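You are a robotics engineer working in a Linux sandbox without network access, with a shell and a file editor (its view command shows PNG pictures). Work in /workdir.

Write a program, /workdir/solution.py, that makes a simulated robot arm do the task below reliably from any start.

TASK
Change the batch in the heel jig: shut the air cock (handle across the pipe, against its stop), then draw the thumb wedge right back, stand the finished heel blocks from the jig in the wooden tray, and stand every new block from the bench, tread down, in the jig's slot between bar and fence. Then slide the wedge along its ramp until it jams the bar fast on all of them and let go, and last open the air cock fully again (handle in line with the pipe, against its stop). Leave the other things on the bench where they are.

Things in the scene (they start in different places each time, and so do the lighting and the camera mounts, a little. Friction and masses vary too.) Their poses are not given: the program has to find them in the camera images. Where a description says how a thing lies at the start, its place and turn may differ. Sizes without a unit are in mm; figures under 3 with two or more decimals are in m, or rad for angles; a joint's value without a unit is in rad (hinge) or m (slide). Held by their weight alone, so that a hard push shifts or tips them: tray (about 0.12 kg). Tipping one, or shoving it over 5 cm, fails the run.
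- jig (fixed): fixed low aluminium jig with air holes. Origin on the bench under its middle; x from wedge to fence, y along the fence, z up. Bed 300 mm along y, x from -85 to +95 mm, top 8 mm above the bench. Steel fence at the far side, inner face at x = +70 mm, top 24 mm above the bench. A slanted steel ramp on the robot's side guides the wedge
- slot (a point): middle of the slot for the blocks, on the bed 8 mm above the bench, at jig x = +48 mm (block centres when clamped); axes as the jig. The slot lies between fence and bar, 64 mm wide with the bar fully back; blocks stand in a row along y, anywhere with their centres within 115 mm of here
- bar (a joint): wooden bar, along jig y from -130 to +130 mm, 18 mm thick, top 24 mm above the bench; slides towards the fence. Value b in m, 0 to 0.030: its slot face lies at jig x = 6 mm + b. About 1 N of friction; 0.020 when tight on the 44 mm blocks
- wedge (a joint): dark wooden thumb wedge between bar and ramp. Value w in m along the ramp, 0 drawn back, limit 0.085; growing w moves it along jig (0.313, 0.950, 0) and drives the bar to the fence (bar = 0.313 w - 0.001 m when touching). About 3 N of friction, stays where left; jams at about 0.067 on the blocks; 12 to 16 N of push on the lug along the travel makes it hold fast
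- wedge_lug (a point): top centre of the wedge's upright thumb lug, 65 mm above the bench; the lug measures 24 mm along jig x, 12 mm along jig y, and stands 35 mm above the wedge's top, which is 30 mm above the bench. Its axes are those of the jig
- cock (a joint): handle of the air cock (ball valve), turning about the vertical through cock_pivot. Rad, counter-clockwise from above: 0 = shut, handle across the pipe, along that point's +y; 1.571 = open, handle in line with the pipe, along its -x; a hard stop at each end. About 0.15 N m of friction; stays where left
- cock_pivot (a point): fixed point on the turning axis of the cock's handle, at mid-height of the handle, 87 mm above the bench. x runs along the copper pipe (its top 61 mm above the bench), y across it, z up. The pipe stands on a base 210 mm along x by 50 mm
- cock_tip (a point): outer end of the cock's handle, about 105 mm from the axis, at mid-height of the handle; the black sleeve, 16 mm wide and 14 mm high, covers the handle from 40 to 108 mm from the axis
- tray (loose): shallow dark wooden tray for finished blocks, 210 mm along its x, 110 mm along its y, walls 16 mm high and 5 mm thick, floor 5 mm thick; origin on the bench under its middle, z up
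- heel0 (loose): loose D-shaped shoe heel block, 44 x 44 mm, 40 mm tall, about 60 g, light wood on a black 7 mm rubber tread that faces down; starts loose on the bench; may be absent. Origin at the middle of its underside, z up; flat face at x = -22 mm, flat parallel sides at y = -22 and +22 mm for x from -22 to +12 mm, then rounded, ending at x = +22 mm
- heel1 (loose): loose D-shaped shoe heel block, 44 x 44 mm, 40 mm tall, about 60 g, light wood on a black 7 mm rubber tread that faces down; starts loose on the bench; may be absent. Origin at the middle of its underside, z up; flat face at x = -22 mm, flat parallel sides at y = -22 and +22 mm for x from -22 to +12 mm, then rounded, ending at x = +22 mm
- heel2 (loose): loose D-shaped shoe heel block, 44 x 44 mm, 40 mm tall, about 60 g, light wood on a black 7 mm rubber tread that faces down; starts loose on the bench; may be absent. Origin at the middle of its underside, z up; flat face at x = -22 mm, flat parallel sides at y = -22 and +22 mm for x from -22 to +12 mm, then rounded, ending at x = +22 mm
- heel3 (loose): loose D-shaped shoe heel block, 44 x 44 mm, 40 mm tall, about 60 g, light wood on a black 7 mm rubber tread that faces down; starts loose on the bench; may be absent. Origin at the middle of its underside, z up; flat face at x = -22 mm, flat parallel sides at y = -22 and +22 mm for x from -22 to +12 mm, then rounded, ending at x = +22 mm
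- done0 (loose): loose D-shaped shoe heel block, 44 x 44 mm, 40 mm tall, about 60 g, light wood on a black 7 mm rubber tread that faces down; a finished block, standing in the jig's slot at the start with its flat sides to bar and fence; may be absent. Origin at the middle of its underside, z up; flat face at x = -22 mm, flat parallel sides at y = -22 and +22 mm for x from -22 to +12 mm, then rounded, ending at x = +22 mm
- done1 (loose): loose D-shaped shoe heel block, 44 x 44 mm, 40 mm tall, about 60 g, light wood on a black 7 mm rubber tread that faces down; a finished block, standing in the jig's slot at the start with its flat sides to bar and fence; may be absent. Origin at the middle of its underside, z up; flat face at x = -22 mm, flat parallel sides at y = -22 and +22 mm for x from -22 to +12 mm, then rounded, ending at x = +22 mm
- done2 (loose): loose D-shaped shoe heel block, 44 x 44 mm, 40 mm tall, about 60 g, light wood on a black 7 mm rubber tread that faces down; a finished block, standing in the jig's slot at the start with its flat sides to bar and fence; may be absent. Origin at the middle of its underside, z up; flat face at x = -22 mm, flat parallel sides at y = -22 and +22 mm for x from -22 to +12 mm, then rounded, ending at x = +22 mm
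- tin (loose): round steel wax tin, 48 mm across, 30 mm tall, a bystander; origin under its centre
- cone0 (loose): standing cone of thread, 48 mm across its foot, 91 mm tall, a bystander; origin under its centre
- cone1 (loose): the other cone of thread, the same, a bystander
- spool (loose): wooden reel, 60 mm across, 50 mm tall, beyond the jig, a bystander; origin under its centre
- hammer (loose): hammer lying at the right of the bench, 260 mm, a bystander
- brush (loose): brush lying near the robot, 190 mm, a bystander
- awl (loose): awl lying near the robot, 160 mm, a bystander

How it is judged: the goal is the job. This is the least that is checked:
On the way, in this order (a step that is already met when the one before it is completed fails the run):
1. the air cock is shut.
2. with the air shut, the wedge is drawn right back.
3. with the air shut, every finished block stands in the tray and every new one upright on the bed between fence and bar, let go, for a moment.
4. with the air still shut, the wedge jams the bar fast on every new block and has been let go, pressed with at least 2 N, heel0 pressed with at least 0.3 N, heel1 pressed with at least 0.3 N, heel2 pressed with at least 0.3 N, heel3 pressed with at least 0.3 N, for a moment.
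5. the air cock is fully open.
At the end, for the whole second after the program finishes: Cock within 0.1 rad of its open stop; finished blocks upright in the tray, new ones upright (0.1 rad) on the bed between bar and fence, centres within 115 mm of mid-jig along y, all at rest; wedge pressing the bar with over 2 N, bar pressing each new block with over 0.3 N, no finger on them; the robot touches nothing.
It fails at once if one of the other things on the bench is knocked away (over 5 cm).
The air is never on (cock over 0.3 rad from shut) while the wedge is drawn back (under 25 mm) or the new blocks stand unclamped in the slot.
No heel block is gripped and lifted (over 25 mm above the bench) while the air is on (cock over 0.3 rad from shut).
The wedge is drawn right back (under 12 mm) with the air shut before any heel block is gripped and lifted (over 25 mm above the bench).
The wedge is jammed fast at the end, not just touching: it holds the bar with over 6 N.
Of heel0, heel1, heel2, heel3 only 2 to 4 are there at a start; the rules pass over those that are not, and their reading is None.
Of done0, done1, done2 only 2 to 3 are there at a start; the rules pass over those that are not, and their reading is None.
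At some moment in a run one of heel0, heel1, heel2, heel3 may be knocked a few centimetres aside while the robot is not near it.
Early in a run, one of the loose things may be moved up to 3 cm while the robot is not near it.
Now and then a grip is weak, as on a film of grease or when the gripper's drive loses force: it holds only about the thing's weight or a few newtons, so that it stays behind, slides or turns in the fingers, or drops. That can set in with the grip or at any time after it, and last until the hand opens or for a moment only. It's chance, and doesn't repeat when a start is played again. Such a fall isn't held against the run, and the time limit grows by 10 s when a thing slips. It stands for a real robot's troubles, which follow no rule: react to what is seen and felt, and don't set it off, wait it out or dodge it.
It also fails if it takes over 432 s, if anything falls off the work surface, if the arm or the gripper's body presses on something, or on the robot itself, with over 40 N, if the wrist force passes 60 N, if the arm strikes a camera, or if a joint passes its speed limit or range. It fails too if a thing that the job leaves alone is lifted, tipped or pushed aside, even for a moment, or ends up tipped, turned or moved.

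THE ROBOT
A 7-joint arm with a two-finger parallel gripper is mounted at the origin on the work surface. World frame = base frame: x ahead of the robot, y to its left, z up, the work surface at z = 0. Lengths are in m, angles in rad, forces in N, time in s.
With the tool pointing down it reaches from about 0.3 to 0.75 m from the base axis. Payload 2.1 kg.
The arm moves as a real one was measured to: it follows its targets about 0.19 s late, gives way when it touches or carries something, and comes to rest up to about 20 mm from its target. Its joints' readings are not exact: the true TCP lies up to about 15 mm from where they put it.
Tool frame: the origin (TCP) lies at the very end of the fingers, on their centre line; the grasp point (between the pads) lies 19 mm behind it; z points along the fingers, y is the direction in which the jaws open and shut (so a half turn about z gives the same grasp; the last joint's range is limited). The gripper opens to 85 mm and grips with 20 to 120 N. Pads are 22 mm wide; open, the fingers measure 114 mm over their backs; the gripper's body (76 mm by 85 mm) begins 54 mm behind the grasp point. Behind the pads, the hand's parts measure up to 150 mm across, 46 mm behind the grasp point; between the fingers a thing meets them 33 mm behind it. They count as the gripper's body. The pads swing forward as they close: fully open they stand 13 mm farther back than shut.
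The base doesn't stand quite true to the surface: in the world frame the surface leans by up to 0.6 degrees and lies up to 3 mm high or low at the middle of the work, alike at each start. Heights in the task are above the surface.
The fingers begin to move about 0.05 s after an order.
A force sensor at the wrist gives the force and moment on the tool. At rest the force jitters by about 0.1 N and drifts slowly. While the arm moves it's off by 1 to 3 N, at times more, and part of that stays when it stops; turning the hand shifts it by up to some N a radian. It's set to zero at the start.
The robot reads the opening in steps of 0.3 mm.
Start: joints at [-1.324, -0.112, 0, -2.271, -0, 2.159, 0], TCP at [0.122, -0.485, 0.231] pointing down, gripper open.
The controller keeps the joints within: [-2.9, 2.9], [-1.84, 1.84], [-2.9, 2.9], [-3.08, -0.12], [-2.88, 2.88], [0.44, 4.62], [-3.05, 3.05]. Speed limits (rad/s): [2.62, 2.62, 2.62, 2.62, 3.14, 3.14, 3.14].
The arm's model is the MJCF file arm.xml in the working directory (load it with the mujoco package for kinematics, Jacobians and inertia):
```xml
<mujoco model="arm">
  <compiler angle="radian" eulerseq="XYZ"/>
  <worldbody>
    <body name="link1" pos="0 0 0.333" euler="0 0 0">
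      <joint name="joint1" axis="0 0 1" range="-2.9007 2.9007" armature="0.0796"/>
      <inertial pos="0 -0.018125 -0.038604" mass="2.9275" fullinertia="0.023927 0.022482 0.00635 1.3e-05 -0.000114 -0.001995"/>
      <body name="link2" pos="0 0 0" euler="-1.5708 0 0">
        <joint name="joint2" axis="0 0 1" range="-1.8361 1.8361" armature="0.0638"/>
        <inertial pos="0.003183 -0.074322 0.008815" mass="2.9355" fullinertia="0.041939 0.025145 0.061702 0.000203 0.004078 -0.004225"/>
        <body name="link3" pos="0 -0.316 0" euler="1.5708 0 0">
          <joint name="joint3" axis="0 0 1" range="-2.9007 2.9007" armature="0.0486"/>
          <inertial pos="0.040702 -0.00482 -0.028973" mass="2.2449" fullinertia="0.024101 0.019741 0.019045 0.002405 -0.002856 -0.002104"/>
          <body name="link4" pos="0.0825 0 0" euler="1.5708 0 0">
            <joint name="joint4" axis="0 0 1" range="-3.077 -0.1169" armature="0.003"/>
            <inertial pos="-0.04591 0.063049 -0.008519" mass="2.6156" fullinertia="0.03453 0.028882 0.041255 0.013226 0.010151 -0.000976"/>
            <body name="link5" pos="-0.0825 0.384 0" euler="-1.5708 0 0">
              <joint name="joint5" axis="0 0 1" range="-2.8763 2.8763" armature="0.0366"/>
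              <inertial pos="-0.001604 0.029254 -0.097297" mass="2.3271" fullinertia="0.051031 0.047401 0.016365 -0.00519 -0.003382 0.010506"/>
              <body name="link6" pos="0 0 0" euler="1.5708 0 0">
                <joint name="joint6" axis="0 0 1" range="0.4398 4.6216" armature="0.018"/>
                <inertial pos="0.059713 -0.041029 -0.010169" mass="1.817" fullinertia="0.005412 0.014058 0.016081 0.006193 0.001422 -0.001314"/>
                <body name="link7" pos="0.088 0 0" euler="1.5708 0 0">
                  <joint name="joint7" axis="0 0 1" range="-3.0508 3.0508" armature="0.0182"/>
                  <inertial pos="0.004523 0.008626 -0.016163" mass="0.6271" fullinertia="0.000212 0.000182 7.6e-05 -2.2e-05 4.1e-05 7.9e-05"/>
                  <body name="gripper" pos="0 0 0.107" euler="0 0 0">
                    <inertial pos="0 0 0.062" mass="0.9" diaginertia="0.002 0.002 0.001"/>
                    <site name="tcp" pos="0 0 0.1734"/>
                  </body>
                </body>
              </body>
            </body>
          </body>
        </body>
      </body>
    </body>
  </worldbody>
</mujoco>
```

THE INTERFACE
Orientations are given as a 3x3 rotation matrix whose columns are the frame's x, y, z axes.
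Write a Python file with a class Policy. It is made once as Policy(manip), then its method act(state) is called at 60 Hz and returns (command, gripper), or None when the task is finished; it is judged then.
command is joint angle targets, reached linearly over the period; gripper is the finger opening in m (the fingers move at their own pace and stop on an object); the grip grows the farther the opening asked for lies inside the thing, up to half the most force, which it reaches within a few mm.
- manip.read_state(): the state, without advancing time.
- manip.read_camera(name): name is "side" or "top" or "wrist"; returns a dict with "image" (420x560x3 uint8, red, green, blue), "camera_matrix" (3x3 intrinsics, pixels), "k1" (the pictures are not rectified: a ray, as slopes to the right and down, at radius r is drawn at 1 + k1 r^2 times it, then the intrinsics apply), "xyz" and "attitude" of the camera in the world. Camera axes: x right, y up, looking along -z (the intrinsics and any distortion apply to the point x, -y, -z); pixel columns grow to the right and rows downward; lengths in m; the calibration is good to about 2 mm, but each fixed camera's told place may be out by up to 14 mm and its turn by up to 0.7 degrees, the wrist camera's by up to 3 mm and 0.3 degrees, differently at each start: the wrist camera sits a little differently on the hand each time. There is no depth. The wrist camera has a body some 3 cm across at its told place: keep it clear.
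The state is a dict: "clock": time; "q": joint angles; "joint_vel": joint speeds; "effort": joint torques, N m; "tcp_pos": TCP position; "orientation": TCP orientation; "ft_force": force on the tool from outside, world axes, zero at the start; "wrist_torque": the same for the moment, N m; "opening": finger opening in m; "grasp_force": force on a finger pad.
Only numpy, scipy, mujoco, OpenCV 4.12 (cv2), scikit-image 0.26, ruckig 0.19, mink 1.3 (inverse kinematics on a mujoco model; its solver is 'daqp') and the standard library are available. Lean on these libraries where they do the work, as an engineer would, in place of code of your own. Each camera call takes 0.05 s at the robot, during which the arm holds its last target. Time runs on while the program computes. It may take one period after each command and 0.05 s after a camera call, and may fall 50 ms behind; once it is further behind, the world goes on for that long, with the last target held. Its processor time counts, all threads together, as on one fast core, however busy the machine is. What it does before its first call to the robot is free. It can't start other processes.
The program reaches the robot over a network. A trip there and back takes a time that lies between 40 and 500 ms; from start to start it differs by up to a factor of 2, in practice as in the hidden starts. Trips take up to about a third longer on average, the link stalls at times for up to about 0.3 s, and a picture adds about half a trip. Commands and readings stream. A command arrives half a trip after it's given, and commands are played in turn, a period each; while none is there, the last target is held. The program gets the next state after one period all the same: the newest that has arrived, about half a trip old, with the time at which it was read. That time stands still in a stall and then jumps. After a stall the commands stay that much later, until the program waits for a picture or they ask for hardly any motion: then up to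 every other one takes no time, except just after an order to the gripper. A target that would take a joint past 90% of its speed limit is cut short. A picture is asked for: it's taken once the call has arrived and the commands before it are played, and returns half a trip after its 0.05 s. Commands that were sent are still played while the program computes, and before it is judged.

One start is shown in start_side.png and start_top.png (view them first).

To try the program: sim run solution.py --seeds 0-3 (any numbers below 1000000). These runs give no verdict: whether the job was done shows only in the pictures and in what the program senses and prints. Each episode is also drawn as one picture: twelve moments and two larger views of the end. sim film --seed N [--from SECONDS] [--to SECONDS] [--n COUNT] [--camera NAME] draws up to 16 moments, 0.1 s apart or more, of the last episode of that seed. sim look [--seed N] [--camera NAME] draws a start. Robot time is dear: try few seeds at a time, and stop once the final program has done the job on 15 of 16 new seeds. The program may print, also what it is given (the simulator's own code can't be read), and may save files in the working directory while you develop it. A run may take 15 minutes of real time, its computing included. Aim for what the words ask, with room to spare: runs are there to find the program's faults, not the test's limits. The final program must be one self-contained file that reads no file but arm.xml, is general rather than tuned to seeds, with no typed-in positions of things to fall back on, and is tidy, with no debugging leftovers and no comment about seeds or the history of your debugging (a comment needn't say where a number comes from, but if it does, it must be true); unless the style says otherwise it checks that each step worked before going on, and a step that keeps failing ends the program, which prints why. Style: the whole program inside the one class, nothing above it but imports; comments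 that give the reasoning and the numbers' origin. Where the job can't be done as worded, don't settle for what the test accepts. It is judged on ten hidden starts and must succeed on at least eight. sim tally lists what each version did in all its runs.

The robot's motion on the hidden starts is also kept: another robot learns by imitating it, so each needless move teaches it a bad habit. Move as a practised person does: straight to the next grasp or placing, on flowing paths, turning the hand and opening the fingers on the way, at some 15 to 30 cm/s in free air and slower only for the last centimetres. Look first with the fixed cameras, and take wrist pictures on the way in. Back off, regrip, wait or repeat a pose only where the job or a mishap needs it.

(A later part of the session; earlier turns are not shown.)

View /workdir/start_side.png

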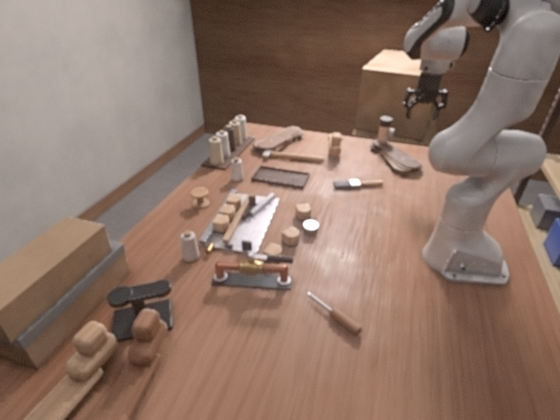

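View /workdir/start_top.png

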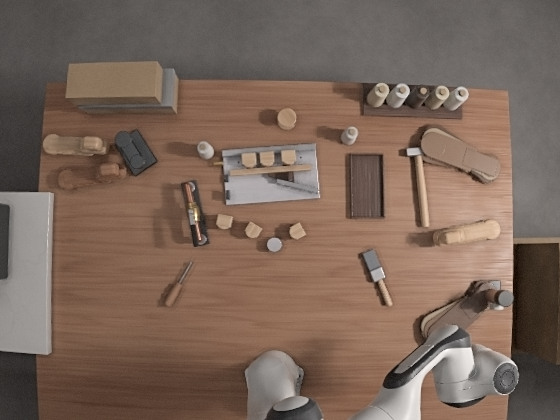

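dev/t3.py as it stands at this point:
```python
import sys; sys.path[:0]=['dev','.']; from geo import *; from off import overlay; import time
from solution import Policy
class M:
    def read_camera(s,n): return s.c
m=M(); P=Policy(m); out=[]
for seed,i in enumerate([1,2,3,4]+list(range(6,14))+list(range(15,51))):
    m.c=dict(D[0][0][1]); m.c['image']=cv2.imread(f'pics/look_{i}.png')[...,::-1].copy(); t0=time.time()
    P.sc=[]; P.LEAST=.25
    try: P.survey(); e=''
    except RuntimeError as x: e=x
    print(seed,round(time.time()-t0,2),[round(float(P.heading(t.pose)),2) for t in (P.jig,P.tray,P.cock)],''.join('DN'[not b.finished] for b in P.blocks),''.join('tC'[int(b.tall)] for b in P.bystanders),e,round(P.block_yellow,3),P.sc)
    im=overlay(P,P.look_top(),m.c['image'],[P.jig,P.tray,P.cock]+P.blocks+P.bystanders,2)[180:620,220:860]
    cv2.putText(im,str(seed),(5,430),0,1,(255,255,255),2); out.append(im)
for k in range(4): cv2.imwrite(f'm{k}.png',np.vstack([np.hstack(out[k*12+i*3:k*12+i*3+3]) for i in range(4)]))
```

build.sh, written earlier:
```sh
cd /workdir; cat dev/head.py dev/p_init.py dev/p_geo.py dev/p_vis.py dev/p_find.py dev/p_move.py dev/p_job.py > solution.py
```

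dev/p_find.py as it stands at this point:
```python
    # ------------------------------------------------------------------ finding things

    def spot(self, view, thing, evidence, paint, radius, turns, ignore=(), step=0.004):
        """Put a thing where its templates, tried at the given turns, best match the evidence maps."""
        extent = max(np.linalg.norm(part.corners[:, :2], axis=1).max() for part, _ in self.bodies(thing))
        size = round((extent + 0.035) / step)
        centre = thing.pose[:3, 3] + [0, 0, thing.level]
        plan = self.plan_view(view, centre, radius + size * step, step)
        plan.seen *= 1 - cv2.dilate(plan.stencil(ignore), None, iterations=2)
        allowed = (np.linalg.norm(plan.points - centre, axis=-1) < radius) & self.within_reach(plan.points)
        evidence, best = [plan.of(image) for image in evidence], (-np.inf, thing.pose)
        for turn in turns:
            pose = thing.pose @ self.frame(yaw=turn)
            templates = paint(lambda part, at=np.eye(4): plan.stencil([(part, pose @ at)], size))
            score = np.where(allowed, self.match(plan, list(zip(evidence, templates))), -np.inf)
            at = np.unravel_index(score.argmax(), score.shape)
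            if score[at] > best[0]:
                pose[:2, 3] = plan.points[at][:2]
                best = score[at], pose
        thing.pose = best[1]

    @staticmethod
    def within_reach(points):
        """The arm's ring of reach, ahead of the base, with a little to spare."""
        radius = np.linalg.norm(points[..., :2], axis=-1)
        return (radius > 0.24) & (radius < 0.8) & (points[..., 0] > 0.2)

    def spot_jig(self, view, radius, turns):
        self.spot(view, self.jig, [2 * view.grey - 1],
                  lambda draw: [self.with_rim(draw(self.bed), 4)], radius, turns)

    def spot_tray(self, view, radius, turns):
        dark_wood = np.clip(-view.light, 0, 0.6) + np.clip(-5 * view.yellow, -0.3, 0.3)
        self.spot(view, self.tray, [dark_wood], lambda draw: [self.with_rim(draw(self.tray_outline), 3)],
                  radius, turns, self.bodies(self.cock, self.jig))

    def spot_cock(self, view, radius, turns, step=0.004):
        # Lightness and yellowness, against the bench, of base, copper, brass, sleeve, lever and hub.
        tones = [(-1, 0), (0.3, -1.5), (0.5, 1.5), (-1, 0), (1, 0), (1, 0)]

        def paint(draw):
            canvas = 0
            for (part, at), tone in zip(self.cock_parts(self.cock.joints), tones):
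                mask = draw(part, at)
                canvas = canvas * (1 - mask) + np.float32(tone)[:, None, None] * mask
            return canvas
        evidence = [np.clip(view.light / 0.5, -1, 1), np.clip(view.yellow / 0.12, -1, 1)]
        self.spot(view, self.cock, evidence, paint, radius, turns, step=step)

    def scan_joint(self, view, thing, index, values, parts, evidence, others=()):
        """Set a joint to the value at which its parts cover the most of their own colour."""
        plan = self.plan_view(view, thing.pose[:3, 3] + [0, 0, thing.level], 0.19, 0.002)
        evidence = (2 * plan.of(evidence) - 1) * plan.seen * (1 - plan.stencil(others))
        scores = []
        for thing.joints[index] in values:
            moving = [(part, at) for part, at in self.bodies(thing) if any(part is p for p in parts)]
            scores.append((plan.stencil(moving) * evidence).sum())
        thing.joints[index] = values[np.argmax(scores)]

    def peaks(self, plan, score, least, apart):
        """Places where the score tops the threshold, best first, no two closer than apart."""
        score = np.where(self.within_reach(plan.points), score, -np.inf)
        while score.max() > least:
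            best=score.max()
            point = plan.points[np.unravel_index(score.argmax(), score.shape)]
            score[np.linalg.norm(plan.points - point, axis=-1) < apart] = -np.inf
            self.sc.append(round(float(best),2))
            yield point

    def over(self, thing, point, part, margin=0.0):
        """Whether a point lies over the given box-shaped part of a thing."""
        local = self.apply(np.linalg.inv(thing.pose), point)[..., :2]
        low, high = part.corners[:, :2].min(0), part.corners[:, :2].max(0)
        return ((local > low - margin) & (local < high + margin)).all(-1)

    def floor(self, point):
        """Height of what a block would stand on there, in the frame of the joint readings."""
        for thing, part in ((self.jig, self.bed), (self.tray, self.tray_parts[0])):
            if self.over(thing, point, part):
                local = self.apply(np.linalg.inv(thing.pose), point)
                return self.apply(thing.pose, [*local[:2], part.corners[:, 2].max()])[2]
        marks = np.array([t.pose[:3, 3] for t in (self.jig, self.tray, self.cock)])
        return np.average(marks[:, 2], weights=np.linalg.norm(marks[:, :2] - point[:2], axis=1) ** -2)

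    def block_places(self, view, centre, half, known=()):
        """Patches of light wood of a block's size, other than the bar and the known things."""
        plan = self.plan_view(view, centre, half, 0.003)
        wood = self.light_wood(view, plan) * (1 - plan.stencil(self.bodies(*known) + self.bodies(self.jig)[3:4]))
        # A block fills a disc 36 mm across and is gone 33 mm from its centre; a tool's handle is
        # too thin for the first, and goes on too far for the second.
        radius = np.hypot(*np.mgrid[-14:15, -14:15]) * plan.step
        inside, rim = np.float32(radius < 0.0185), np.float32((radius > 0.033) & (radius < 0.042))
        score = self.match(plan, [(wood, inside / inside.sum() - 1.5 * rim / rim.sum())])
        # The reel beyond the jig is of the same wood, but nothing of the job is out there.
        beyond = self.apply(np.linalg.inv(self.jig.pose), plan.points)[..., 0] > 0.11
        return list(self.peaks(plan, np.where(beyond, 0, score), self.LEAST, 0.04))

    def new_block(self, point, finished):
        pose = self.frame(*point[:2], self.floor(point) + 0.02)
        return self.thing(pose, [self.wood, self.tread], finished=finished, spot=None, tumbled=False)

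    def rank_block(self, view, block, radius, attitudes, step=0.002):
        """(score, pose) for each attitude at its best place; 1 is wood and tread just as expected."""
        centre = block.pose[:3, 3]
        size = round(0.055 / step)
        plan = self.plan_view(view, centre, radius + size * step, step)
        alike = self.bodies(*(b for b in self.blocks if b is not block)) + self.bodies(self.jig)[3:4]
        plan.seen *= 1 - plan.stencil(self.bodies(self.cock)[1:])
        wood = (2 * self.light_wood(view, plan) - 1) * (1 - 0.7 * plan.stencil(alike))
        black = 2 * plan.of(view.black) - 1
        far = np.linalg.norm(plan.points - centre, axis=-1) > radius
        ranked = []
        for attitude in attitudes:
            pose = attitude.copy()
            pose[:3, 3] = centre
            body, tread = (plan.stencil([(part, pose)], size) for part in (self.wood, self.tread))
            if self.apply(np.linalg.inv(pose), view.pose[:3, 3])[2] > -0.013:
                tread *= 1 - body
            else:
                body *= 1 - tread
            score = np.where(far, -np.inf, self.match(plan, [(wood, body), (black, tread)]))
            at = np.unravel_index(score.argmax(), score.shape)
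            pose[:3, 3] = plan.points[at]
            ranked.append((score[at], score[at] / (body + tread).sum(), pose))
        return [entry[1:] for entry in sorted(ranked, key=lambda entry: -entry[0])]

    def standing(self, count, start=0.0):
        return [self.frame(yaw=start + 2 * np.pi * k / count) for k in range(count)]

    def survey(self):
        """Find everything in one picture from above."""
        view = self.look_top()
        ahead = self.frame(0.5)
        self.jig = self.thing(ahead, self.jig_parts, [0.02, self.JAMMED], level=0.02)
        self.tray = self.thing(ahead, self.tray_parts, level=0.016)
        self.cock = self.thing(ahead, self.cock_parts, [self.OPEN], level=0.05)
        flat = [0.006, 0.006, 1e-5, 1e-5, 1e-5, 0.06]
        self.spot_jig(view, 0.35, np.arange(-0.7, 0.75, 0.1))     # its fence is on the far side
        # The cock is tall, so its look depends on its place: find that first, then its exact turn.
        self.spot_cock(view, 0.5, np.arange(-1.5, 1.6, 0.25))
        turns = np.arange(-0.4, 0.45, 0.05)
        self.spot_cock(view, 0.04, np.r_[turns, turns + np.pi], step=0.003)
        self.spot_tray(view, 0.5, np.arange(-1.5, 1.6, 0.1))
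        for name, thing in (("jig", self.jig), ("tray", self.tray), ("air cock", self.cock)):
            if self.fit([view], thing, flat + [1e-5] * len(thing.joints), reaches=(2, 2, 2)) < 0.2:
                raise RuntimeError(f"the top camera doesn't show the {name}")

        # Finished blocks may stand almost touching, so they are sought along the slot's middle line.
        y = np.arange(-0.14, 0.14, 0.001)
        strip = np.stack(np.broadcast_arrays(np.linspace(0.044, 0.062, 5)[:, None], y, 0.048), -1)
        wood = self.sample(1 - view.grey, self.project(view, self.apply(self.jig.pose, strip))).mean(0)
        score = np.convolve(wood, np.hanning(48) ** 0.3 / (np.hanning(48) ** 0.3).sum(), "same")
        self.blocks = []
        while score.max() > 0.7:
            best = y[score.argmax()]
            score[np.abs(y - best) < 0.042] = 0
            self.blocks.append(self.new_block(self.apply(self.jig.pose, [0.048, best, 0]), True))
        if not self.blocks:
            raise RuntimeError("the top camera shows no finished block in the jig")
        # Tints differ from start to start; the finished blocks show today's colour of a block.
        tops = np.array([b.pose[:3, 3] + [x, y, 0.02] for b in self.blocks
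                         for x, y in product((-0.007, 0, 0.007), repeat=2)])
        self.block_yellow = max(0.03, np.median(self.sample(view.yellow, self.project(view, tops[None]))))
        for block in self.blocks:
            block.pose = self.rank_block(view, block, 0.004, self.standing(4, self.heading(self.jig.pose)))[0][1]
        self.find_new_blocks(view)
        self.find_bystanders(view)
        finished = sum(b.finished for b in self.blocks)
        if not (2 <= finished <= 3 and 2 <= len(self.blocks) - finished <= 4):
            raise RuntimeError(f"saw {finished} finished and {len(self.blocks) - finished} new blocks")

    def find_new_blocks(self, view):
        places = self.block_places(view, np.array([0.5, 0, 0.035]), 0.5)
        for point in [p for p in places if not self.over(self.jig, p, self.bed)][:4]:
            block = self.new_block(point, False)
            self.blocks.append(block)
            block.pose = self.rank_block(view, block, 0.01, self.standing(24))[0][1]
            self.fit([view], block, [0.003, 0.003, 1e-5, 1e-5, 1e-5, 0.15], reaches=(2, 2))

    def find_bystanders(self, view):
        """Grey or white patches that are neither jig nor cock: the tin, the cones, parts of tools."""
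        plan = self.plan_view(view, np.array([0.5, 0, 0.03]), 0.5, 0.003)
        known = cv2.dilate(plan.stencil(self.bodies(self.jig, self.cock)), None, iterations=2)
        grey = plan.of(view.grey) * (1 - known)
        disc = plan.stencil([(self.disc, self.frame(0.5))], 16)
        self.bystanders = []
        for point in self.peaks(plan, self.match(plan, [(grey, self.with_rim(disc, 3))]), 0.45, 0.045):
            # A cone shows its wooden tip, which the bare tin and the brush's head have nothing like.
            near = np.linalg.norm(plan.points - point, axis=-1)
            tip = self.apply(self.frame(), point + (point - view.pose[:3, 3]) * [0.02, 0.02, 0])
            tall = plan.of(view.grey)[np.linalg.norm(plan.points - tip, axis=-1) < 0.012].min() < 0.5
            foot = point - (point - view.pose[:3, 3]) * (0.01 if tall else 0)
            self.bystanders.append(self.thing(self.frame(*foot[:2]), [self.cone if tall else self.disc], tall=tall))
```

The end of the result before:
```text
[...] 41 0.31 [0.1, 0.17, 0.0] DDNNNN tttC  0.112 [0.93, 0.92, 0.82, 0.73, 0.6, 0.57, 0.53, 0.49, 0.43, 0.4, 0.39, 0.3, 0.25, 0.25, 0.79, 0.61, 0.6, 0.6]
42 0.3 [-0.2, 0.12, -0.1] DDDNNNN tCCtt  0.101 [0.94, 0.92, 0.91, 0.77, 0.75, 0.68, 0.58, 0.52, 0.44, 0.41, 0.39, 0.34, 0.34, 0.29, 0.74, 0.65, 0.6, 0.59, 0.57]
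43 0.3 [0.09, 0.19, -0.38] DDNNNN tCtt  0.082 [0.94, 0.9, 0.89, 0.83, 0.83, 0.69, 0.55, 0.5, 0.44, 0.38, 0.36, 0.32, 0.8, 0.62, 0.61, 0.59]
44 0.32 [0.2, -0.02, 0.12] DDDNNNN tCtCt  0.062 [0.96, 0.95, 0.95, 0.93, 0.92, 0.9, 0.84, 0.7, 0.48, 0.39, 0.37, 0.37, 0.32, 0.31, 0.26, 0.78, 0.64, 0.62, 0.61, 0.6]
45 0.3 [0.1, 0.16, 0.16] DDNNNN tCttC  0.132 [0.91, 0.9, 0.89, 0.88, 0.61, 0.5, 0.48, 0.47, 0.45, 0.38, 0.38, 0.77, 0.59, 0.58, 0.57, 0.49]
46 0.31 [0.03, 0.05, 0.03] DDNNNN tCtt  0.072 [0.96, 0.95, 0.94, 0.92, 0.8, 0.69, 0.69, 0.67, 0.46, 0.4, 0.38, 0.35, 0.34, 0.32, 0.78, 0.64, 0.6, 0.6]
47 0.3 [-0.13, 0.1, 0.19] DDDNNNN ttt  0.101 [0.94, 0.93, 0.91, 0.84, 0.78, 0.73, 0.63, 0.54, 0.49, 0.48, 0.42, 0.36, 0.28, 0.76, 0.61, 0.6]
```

```bash
cd /workdir; python - <<'EOF'
s=open('dev/p_find.py').read()
s=s.replace('''        self.spot_cock(view, 0.5, np.arange(-1.5, 1.6, 0.25))
        turns = np.arange(-0.4, 0.45, 0.05)
        self.spot_cock(view, 0.04, np.r_[turns, turns + np.pi], step=0.003)
''','''        self.spot(view, self.cock, [np.clip(view.yellow, -0.3, 0.4)],
                  lambda draw: [3 * draw(self.valve) - draw(self.pipe) - cv2.blur(draw(self.pipe), (15, 15))],
                  0.5, np.arange(-1.5, 1.6, 0.25), self.bodies(self.jig))
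        self.spot_cock(view, 0.04, np.arange(0, 2 * np.pi, 0.08), step=0.003)
''')
a=s.index("        wood = self.light_wood(view, plan) * (1 -"); b=s.index("        # The reel beyond")
s=s[:a]+'''        alike = self.bodies(self.cock, *known) + self.bodies(self.jig)[3:4]
        wood = self.light_wood(view, plan) * (1 - plan.stencil(alike)) * plan.seen
        # Whichever way one looks from a block's middle there is wood 13 mm out and none 40 mm out.
        # A tool's handle is too thin for the first and too long for the second.
        wood = cv2.GaussianBlur(wood, (0, 0), 1)
        radius = np.hypot(*np.mgrid[-14:15, -14:15]) * plan.step
        least = cv2.erode(wood, np.uint8(radius < 0.0135))
        most = cv2.dilate(wood, np.uint8(np.abs(radius - 0.04) < 0.002))
        score = least - 0.3 * most
'''+s[b:]
s=s.replace("self.sc.append(round(float(best),2))","self.sc.append((round(float(best),2),*np.round(point[:2]*100).astype(int).tolist()))")
s=s.replace("        self.find_bystanders(view)\n","        sc=list(self.sc)\n        self.find_bystanders(view)\n        self.sc=sc\n")
s=s.replace("        beyond = self.apply(np.linalg.inv(self.jig.pose), plan.points)[..., 0] > 0.11\n","        beyond = self.apply(np.linalg.inv(self.jig.pose), plan.points)[..., 0] > 0.11\n")
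s=s.replace("np.array([0.5, 0, 0.035]), 0.5)","np.array([0.5, 0, 0.035]), 0.5, self.blocks)")
open('dev/p_find.py','w').write(s)
EOF
sed -i 's/P.LEAST=.25/P.LEAST=.2/' dev/t3.py; sh dev/build.sh; python dev/t3.py
```

View /workdir/m1.png

```text
0 0.33 [-0.19, -0.32, 0.16] DDNNNN tCCtt  0.057 [(0.85, 42, 19), (0.83, 35, 27), (0.82, 46, -7), (0.77, 72, 21), (0.37, 56, -46), (0.36, 63, -46), (0.29, 26, -34), (0.26, 52, -47)]
1 0.32 [0.17, 0.02, -0.06] DDDNNNN tCCtt  0.125 [(0.86, 49, 16), (0.84, 43, -24), (0.42, 65, 16), (0.36, 53, -47), (0.36, 61, -46), (0.22, 49, -47), (0.21, 65, -46)]
2 0.31 [-0.19, -0.2, -0.34] DDNNNN tCtt  0.063 [(0.83, 41, -13), (0.79, 42, 16), (0.76, 48, 9), (0.47, 70, 12), (0.3, 43, -50), (0.25, 21, -31), (0.21, 60, -45), (0.21, 65, -45), (0.2, 55, -46)]
3 0.32 [0.01, -0.03, -0.07] DDDNNNN tCttC  0.08 [(0.86, 43, 20), (0.84, 45, -13), (0.73, 47, -24), (0.53, 50, -50), (0.47, 55, -50), (0.41, 59, -49), (0.4, 69, 10), (0.35, 25, -35), (0.32, 64, -49)]
4 0.34 [-0.18, 0.05, -0.22] DDNNNN tCttC  0.075 [(0.83, 40, 15), (0.81, 49, -19), (0.8, 47, 9), (0.77, 45, -4), (0.36, 52, -48), (0.36, 72, 13), (0.31, 61, -47), (0.31, 56, -48), (0.29, 48, -48), (0.28, 21, -34)]
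5 0.33 [-0.09, -0.12, -0.4] DDDNNNN tCttC  0.084 [(0.87, 42, 10), (0.85, 48, -25), (0.6, 62, 15), (0.52, 60, -46), (0.49, 53, -47)]
6 0.34 [-0.07, 0.17, -0.23] DDDNNNN ttt  0.032 [(0.95, 53, 21), (0.9, 41, 13), (0.84, 43, -16), (0.56, 64, 5), (0.37, 22, -22), (0.31, 58, -46), (0.27, 63, -46), (0.25, 52, -46), (0.23, 23, 50), (0.2, 71, 26)]
7 0.36 [-0.13, -0.23, 0.02] DDDNNNN tCCtt  0.085 [(0.89, 55, 20), (0.88, 47, 14), (0.86, 46, -13), (0.84, 40, -17), (0.58, 68, 13), (0.54, 50, -50), (0.52, 55, -50), (0.43, 59, -50), (0.35, 63, -49), (0.24, 24, -36)]
8 0.34 [0.07, -0.17, 0.14] DDDNNNN tttC  0.061 [(0.9, 49, 4), (0.89, 42, 16), (0.71, 66, 31), (0.62, 75, -5), (0.29, 22, -31), (0.29, 57, -46), (0.28, 49, -46), (0.27, 42, -50), (0.25, 64, -45)]
9 0.35 [0.1, -0.19, 0.22] DDDNNNN tCttC  0.04 [(0.93, 47, 10), (0.9, 49, -19), (0.89, 47, 27), (0.64, 66, 16), (0.49, 58, -46), (0.39, 21, -27), (0.3, 20, -50), (0.29, 64, -46)]
10 0.35 [-0.17, -0.12, 0.27] DDNNNN tttC  0.076 [(0.96, 47, -12), (0.93, 41, 31), (0.93, 48, 0), (0.92, 51, 16), (0.58, 44, -50), (0.39, 55, -46), (0.38, 71, 21), (0.32, 59, -45), (0.26, 63, -45), (0.25, 25, -28), (0.25, 50, -46)]
11 0.33 [-0.18, -0.01, -0.53] DDNNNN tCttC  0.046 [(0.94, 43, 14), (0.86, 41, -17), (0.62, 65, 8), (0.53, 57, -47), (0.49, 61, -47), (0.41, 52, -48), (0.2, 48, -49)]
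12 0.34 [-0.14, -0.0, -0.04] DDDNNNN tCttt  0.073 [(0.87, 46, -20), (0.82, 44, 20), (0.81, 45, 28), (0.4, 63, 18), (0.38, 52, -46), (0.35, 59, -46), (0.22, 48, -47)]
13 0.34 [-0.08, 0.0, 0.07] DDNNNN tttCC  0.088 [(0.84, 38, -25), (0.84, 46, -20), (0.8, 38, 25), (0.35, 66, 17), (0.34, 50, -48), (0.34, 62, -46), (0.28, 56, -47)]
14 0.34 [0.09, -0.23, -0.02] DDNNNN tCCt  0.071 [(0.96, 41, 31), (0.94, 57, 18), (0.93, 46, -12), (0.85, 52, -27), (0.55, 63, 11), (0.43, 58, -46), (0.38, 66, -46), (0.3, 52, -46)]
15 0.34 [-0.18, 0.14, 0.04] DDDNNNN tCtt  0.081 [(0.88, 47, -11), (0.87, 58, 17), (0.85, 42, 21), (0.84, 46, -19), (0.35, 75, 8), (0.34, 49, -49), (0.32, 60, -48), (0.31, 55, -48)]
16 0.33 [-0.03, 0.11, 0.43] DDNNNN ttC  0.097 [(0.93, 45, 7), (0.91, 55, -32), (0.9, 34, 27), (0.88, 51, -22), (0.5, 49, -50), (0.45, 69, 15), (0.41, 55, -48), (0.37, 60, -48), (0.31, 64, -47)]
17 0.34 [-0.08, 0.02, -0.09] DDNNNN tCtt  0.068 [(0.88, 52, -26), (0.87, 48, 0), (0.84, 53, 10), (0.84, 41, -19), (0.49, 52, -50), (0.42, 73, 12), (0.39, 56, -50), (0.32, 60, -49)]
18 0.36 [-0.2, 0.09, -0.16] DDNNNN tCttC  0.091 [(0.92, 40, 22), (0.87, 45, 4), (0.87, 55, -24), (0.84, 44, -12), (0.37, 59, -48), (0.34, 67, 10), (0.28, 54, -48), (0.22, 28, -31), (0.22, 50, -50)]
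19 0.35 [-0.18, -0.02, -0.14] DDDNNNN tCttC  0.056 [(0.86, 50, -3), (0.81, 49, 17), (0.37, 57, -45), (0.33, 73, 15), (0.32, 52, -46), (0.27, 66, -45)]
20 0.34 [-0.01, -0.12, 0.2] DDNNNN tCtt  0.11 [(0.9, 52, 13), (0.89, 44, 0), (0.85, 46, -14), (0.41, 45, -50), (0.34, 68, 9), (0.3, 56, -45), (0.25, 64, -45), (0.23, 52, -46)]
21 0.33 [-0.13, 0.1, -0.21] DDNNNN tttC  0.05 [(0.96, 43, 28), (0.95, 44, 8), (0.94, 43, -6), (0.91, 43, -17), (0.46, 70, 15), (0.32, 53, -45), (0.28, 20, -29)]
22 0.34 [0.05, 0.63, -0.03] DDDNNNN tCtt  0.109 [(0.9, 46, -22), (0.88, 54, -34), (0.88, 48, -2), (0.56, 51, -50), (0.52, 55, -50), (0.48, 69, 3), (0.4, 59, -50), (0.31, 63, -49)]
23 0.35 [-0.19, -0.11, -0.03] DDDNNNN tttC  0.102 [(0.89, 58, 26), (0.87, 50, 11), (0.84, 44, -4), (0.83, 46, -14), (0.38, 57, -46), (0.37, 71, 18), (0.36, 62, -46), (0.31, 26, -28), (0.3, 53, -47)]
24 0.35 [-0.04, -0.09, -0.31] DDDNNNN tCtC  0.082 [(0.88, 55, 15), (0.83, 34, -28), (0.49, 48, -50), (0.39, 53, -49), (0.32, 60, -48), (0.24, 56, 1)]
25 0.34 [-0.02, 0.22, 0.44] DDDNNNN tttC  0.042 [(0.94, 46, 19), (0.92, 48, 28), (0.79, 45, -6), (0.78, 46, -18), (0.55, 64, 17), (0.36, 63, -46), (0.34, 21, -48), (0.23, 58, -46)]
26 0.36 [0.02, -0.11, -0.22] DDDNNNN tCttC  0.052 [(0.87, 48, 10), (0.86, 43, 17), (0.75, 42, -19), (0.4, 67, 11), (0.21, 25, -32), (0.21, 61, -47)]
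27 0.35 [-0.1, -0.2, -0.29] DDDNNNN tCttC  0.111 [(0.87, 45, 8), (0.84, 45, -12), (0.8, 46, -1), (0.53, 68, 11), (0.36, 56, -48), (0.32, 50, -49), (0.31, 60, -48), (0.26, 22, -35)]
28 0.35 [0.13, -0.22, 0.11] DDDNNNN tCtCt  0.086 [(0.88, 45, 8), (0.87, 42, 19), (0.82, 44, -19), (0.54, 62, 17), (0.3, 50, -48), (0.3, 60, -48), (0.27, 20, -33), (0.26, 54, -48)]
29 0.34 [-0.08, 0.1, -0.02] DDDNNNN ttCt  0.036 [(0.95, 43, 11), (0.94, 48, -20), (0.9, 45, -13), (0.8, 48, 17), (0.62, 72, 20), (0.49, 51, -50), (0.45, 55, -50), (0.32, 60, -50), (0.3, 23, -37), (0.28, 64, -49), (0.21, 67, -26)]
30 0.32 [0.05, 0.09, -0.12] DDNNNN tCCtt  0.087 [(0.93, 54, -24), (0.92, 53, 19), (0.91, 45, 7), (0.44, 68, 15), (0.42, 50, -48), (0.33, 57, -47), (0.3, 63, -46)]
31 0.34 [-0.03, 0.21, 0.0] DDNNNN tCCtt  0.124 [(0.9, 55, 24), (0.82, 47, 20), (0.7, 42, -50), (0.38, 50, -45), (0.37, 66, -44), (0.36, 59, -44), (0.34, 54, -45), (0.31, 64, 9), (0.29, 22, -26)]
32 0.34 [-0.06, 0.04, 0.02] DDDNNNN tCttC  0.098 [(0.91, 46, 24), (0.89, 45, -14), (0.88, 43, -22), (0.88, 41, 17), (0.35, 64, -46), (0.33, 66, 9), (0.28, 52, -47), (0.28, 21, -50), (0.26, 24, -32), (0.23, 57, -47)]
33 0.33 [-0.12, -0.27, 0.16] DDNNNN tCtt  0.082 [(0.88, 45, 17), (0.84, 51, 9), (0.8, 53, -19), (0.79, 48, -9), (0.56, 72, 17), (0.43, 50, -50), (0.41, 60, -49), (0.41, 54, -49), (0.36, 23, -29)]
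34 0.32 [0.02, 0.07, 0.33] DDDNNNN tttC  0.087 [(0.91, 42, 22), (0.9, 51, 17), (0.28, 57, 7), (0.27, 52, -47), (0.21, 64, -46), (0.2, 59, -46)]
35 0.31 [0.16, -0.16, 0.2] DDDNNNN tttC  0.075 [(0.85, 56, -27), (0.73, 44, -4), (0.29, 50, -49), (0.28, 63, 17), (0.26, 58, -48)]
36 0.33 [-0.07, -0.1, 0.19] DDNNNN ttt  0.085 [(0.88, 47, 23), (0.88, 52, -13), (0.82, 48, -5), (0.82, 55, 18), (0.45, 43, -50), (0.39, 73, 15), (0.38, 50, -45), (0.36, 55, -45), (0.34, 62, -45), (0.27, 66, -44), (0.24, 26, -30)]
37 0.34 [0.08, 0.1, -0.19] DDNNNN tCttC  0.063 [(0.81, 44, -27), (0.8, 46, 27), (0.77, 46, -9), (0.58, 49, -50), (0.44, 53, -49), (0.37, 66, 19), (0.36, 57, -49), (0.28, 62, -48)]
38 0.34 [0.02, -0.24, -0.15] DDNNNN tCttC  0.084 [(0.87, 50, 12), (0.86, 41, 18), (0.81, 43, -20), (0.8, 48, -9), (0.4, 51, -50), (0.28, 55, -49), (0.26, 62, -48), (0.24, 69, 14)]
39 0.35 [-0.07, 0.05, -0.36] DDDNNNN tttC  0.078 [(0.91, 47, 19), (0.82, 52, -19), (0.41, 69, 17), (0.38, 61, -45), (0.35, 52, -46), (0.31, 56, -46), (0.23, 66, -45), (0.22, 21, -33)]
40 0.33 [-0.17, -0.19, -0.04] DDNNNN ttCt  0.114 [(0.91, 41, -13), (0.88, 31, -31), (0.86, 51, 20), (0.85, 44, 1), (0.5, 49, -50), (0.37, 67, 9), (0.32, 60, -48), (0.32, 53, -49)]
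41 0.31 [0.1, 0.17, 0.0] DDNNNN tttC  0.112 [(0.9, 51, 4), (0.88, 48, 20), (0.29, 51, -48), (0.28, 62, -47), (0.26, 57, -47)]
42 0.33 [-0.2, 0.12, -0.1] DDDNNNN tCCtt  0.101 [(0.91, 44, -11), (0.86, 47, 12), (0.42, 44, -50), (0.4, 60, -45), (0.37, 54, -46), (0.35, 72, 18), (0.33, 65, -45), (0.28, 50, -46), (0.25, 33, -27)]
43 0.32 [0.09, 0.19, -0.38] DDNNNN tCtt  0.082 [(0.86, 44, -17), (0.79, 47, -3), (0.44, 65, 13), (0.36, 64, -47), (0.35, 53, -48), (0.35, 59, -47), (0.3, 49, -48), (0.28, 36, -28)]
44 0.34 [0.2, -0.02, 0.13] DDDNNNN tCtCt  0.062 [(0.94, 43, 9), (0.93, 46, -6), (0.92, 46, -20), (0.49, 61, 15), (0.41, 61, -46), (0.41, 65, -46), (0.33, 25, -36), (0.32, 56, -47), (0.23, 52, -47), (0.21, 24, 48)]
45 0.32 [0.1, 0.16, 0.16] DDNNNN tCttC  0.132 [(0.87, 36, -27), (0.81, 48, 14), (0.5, 50, -50), (0.4, 54, -49), (0.34, 58, -49), (0.33, 66, 10), (0.28, 63, -48), (0.23, 21, -35)]
46 0.32 [0.03, 0.05, 0.03] DDNNNN tCtt  0.072 [(0.94, 52, 2), (0.9, 49, 13), (0.89, 43, -24), (0.89, 51, -14), (0.43, 72, 9), (0.36, 61, -46), (0.31, 56, -47), (0.28, 25, -31), (0.27, 52, -47)]
47 0.31 [-0.13, 0.1, 0.17] DDDNNNN ttt  0.101 [(0.92, 58, -16), (0.9, 42, 20), (0.45, 57, -48), (0.41, 72, 23), (0.35, 29, -32), (0.34, 52, -49), (0.31, 62, -48), (0.24, 20, -50)]
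```

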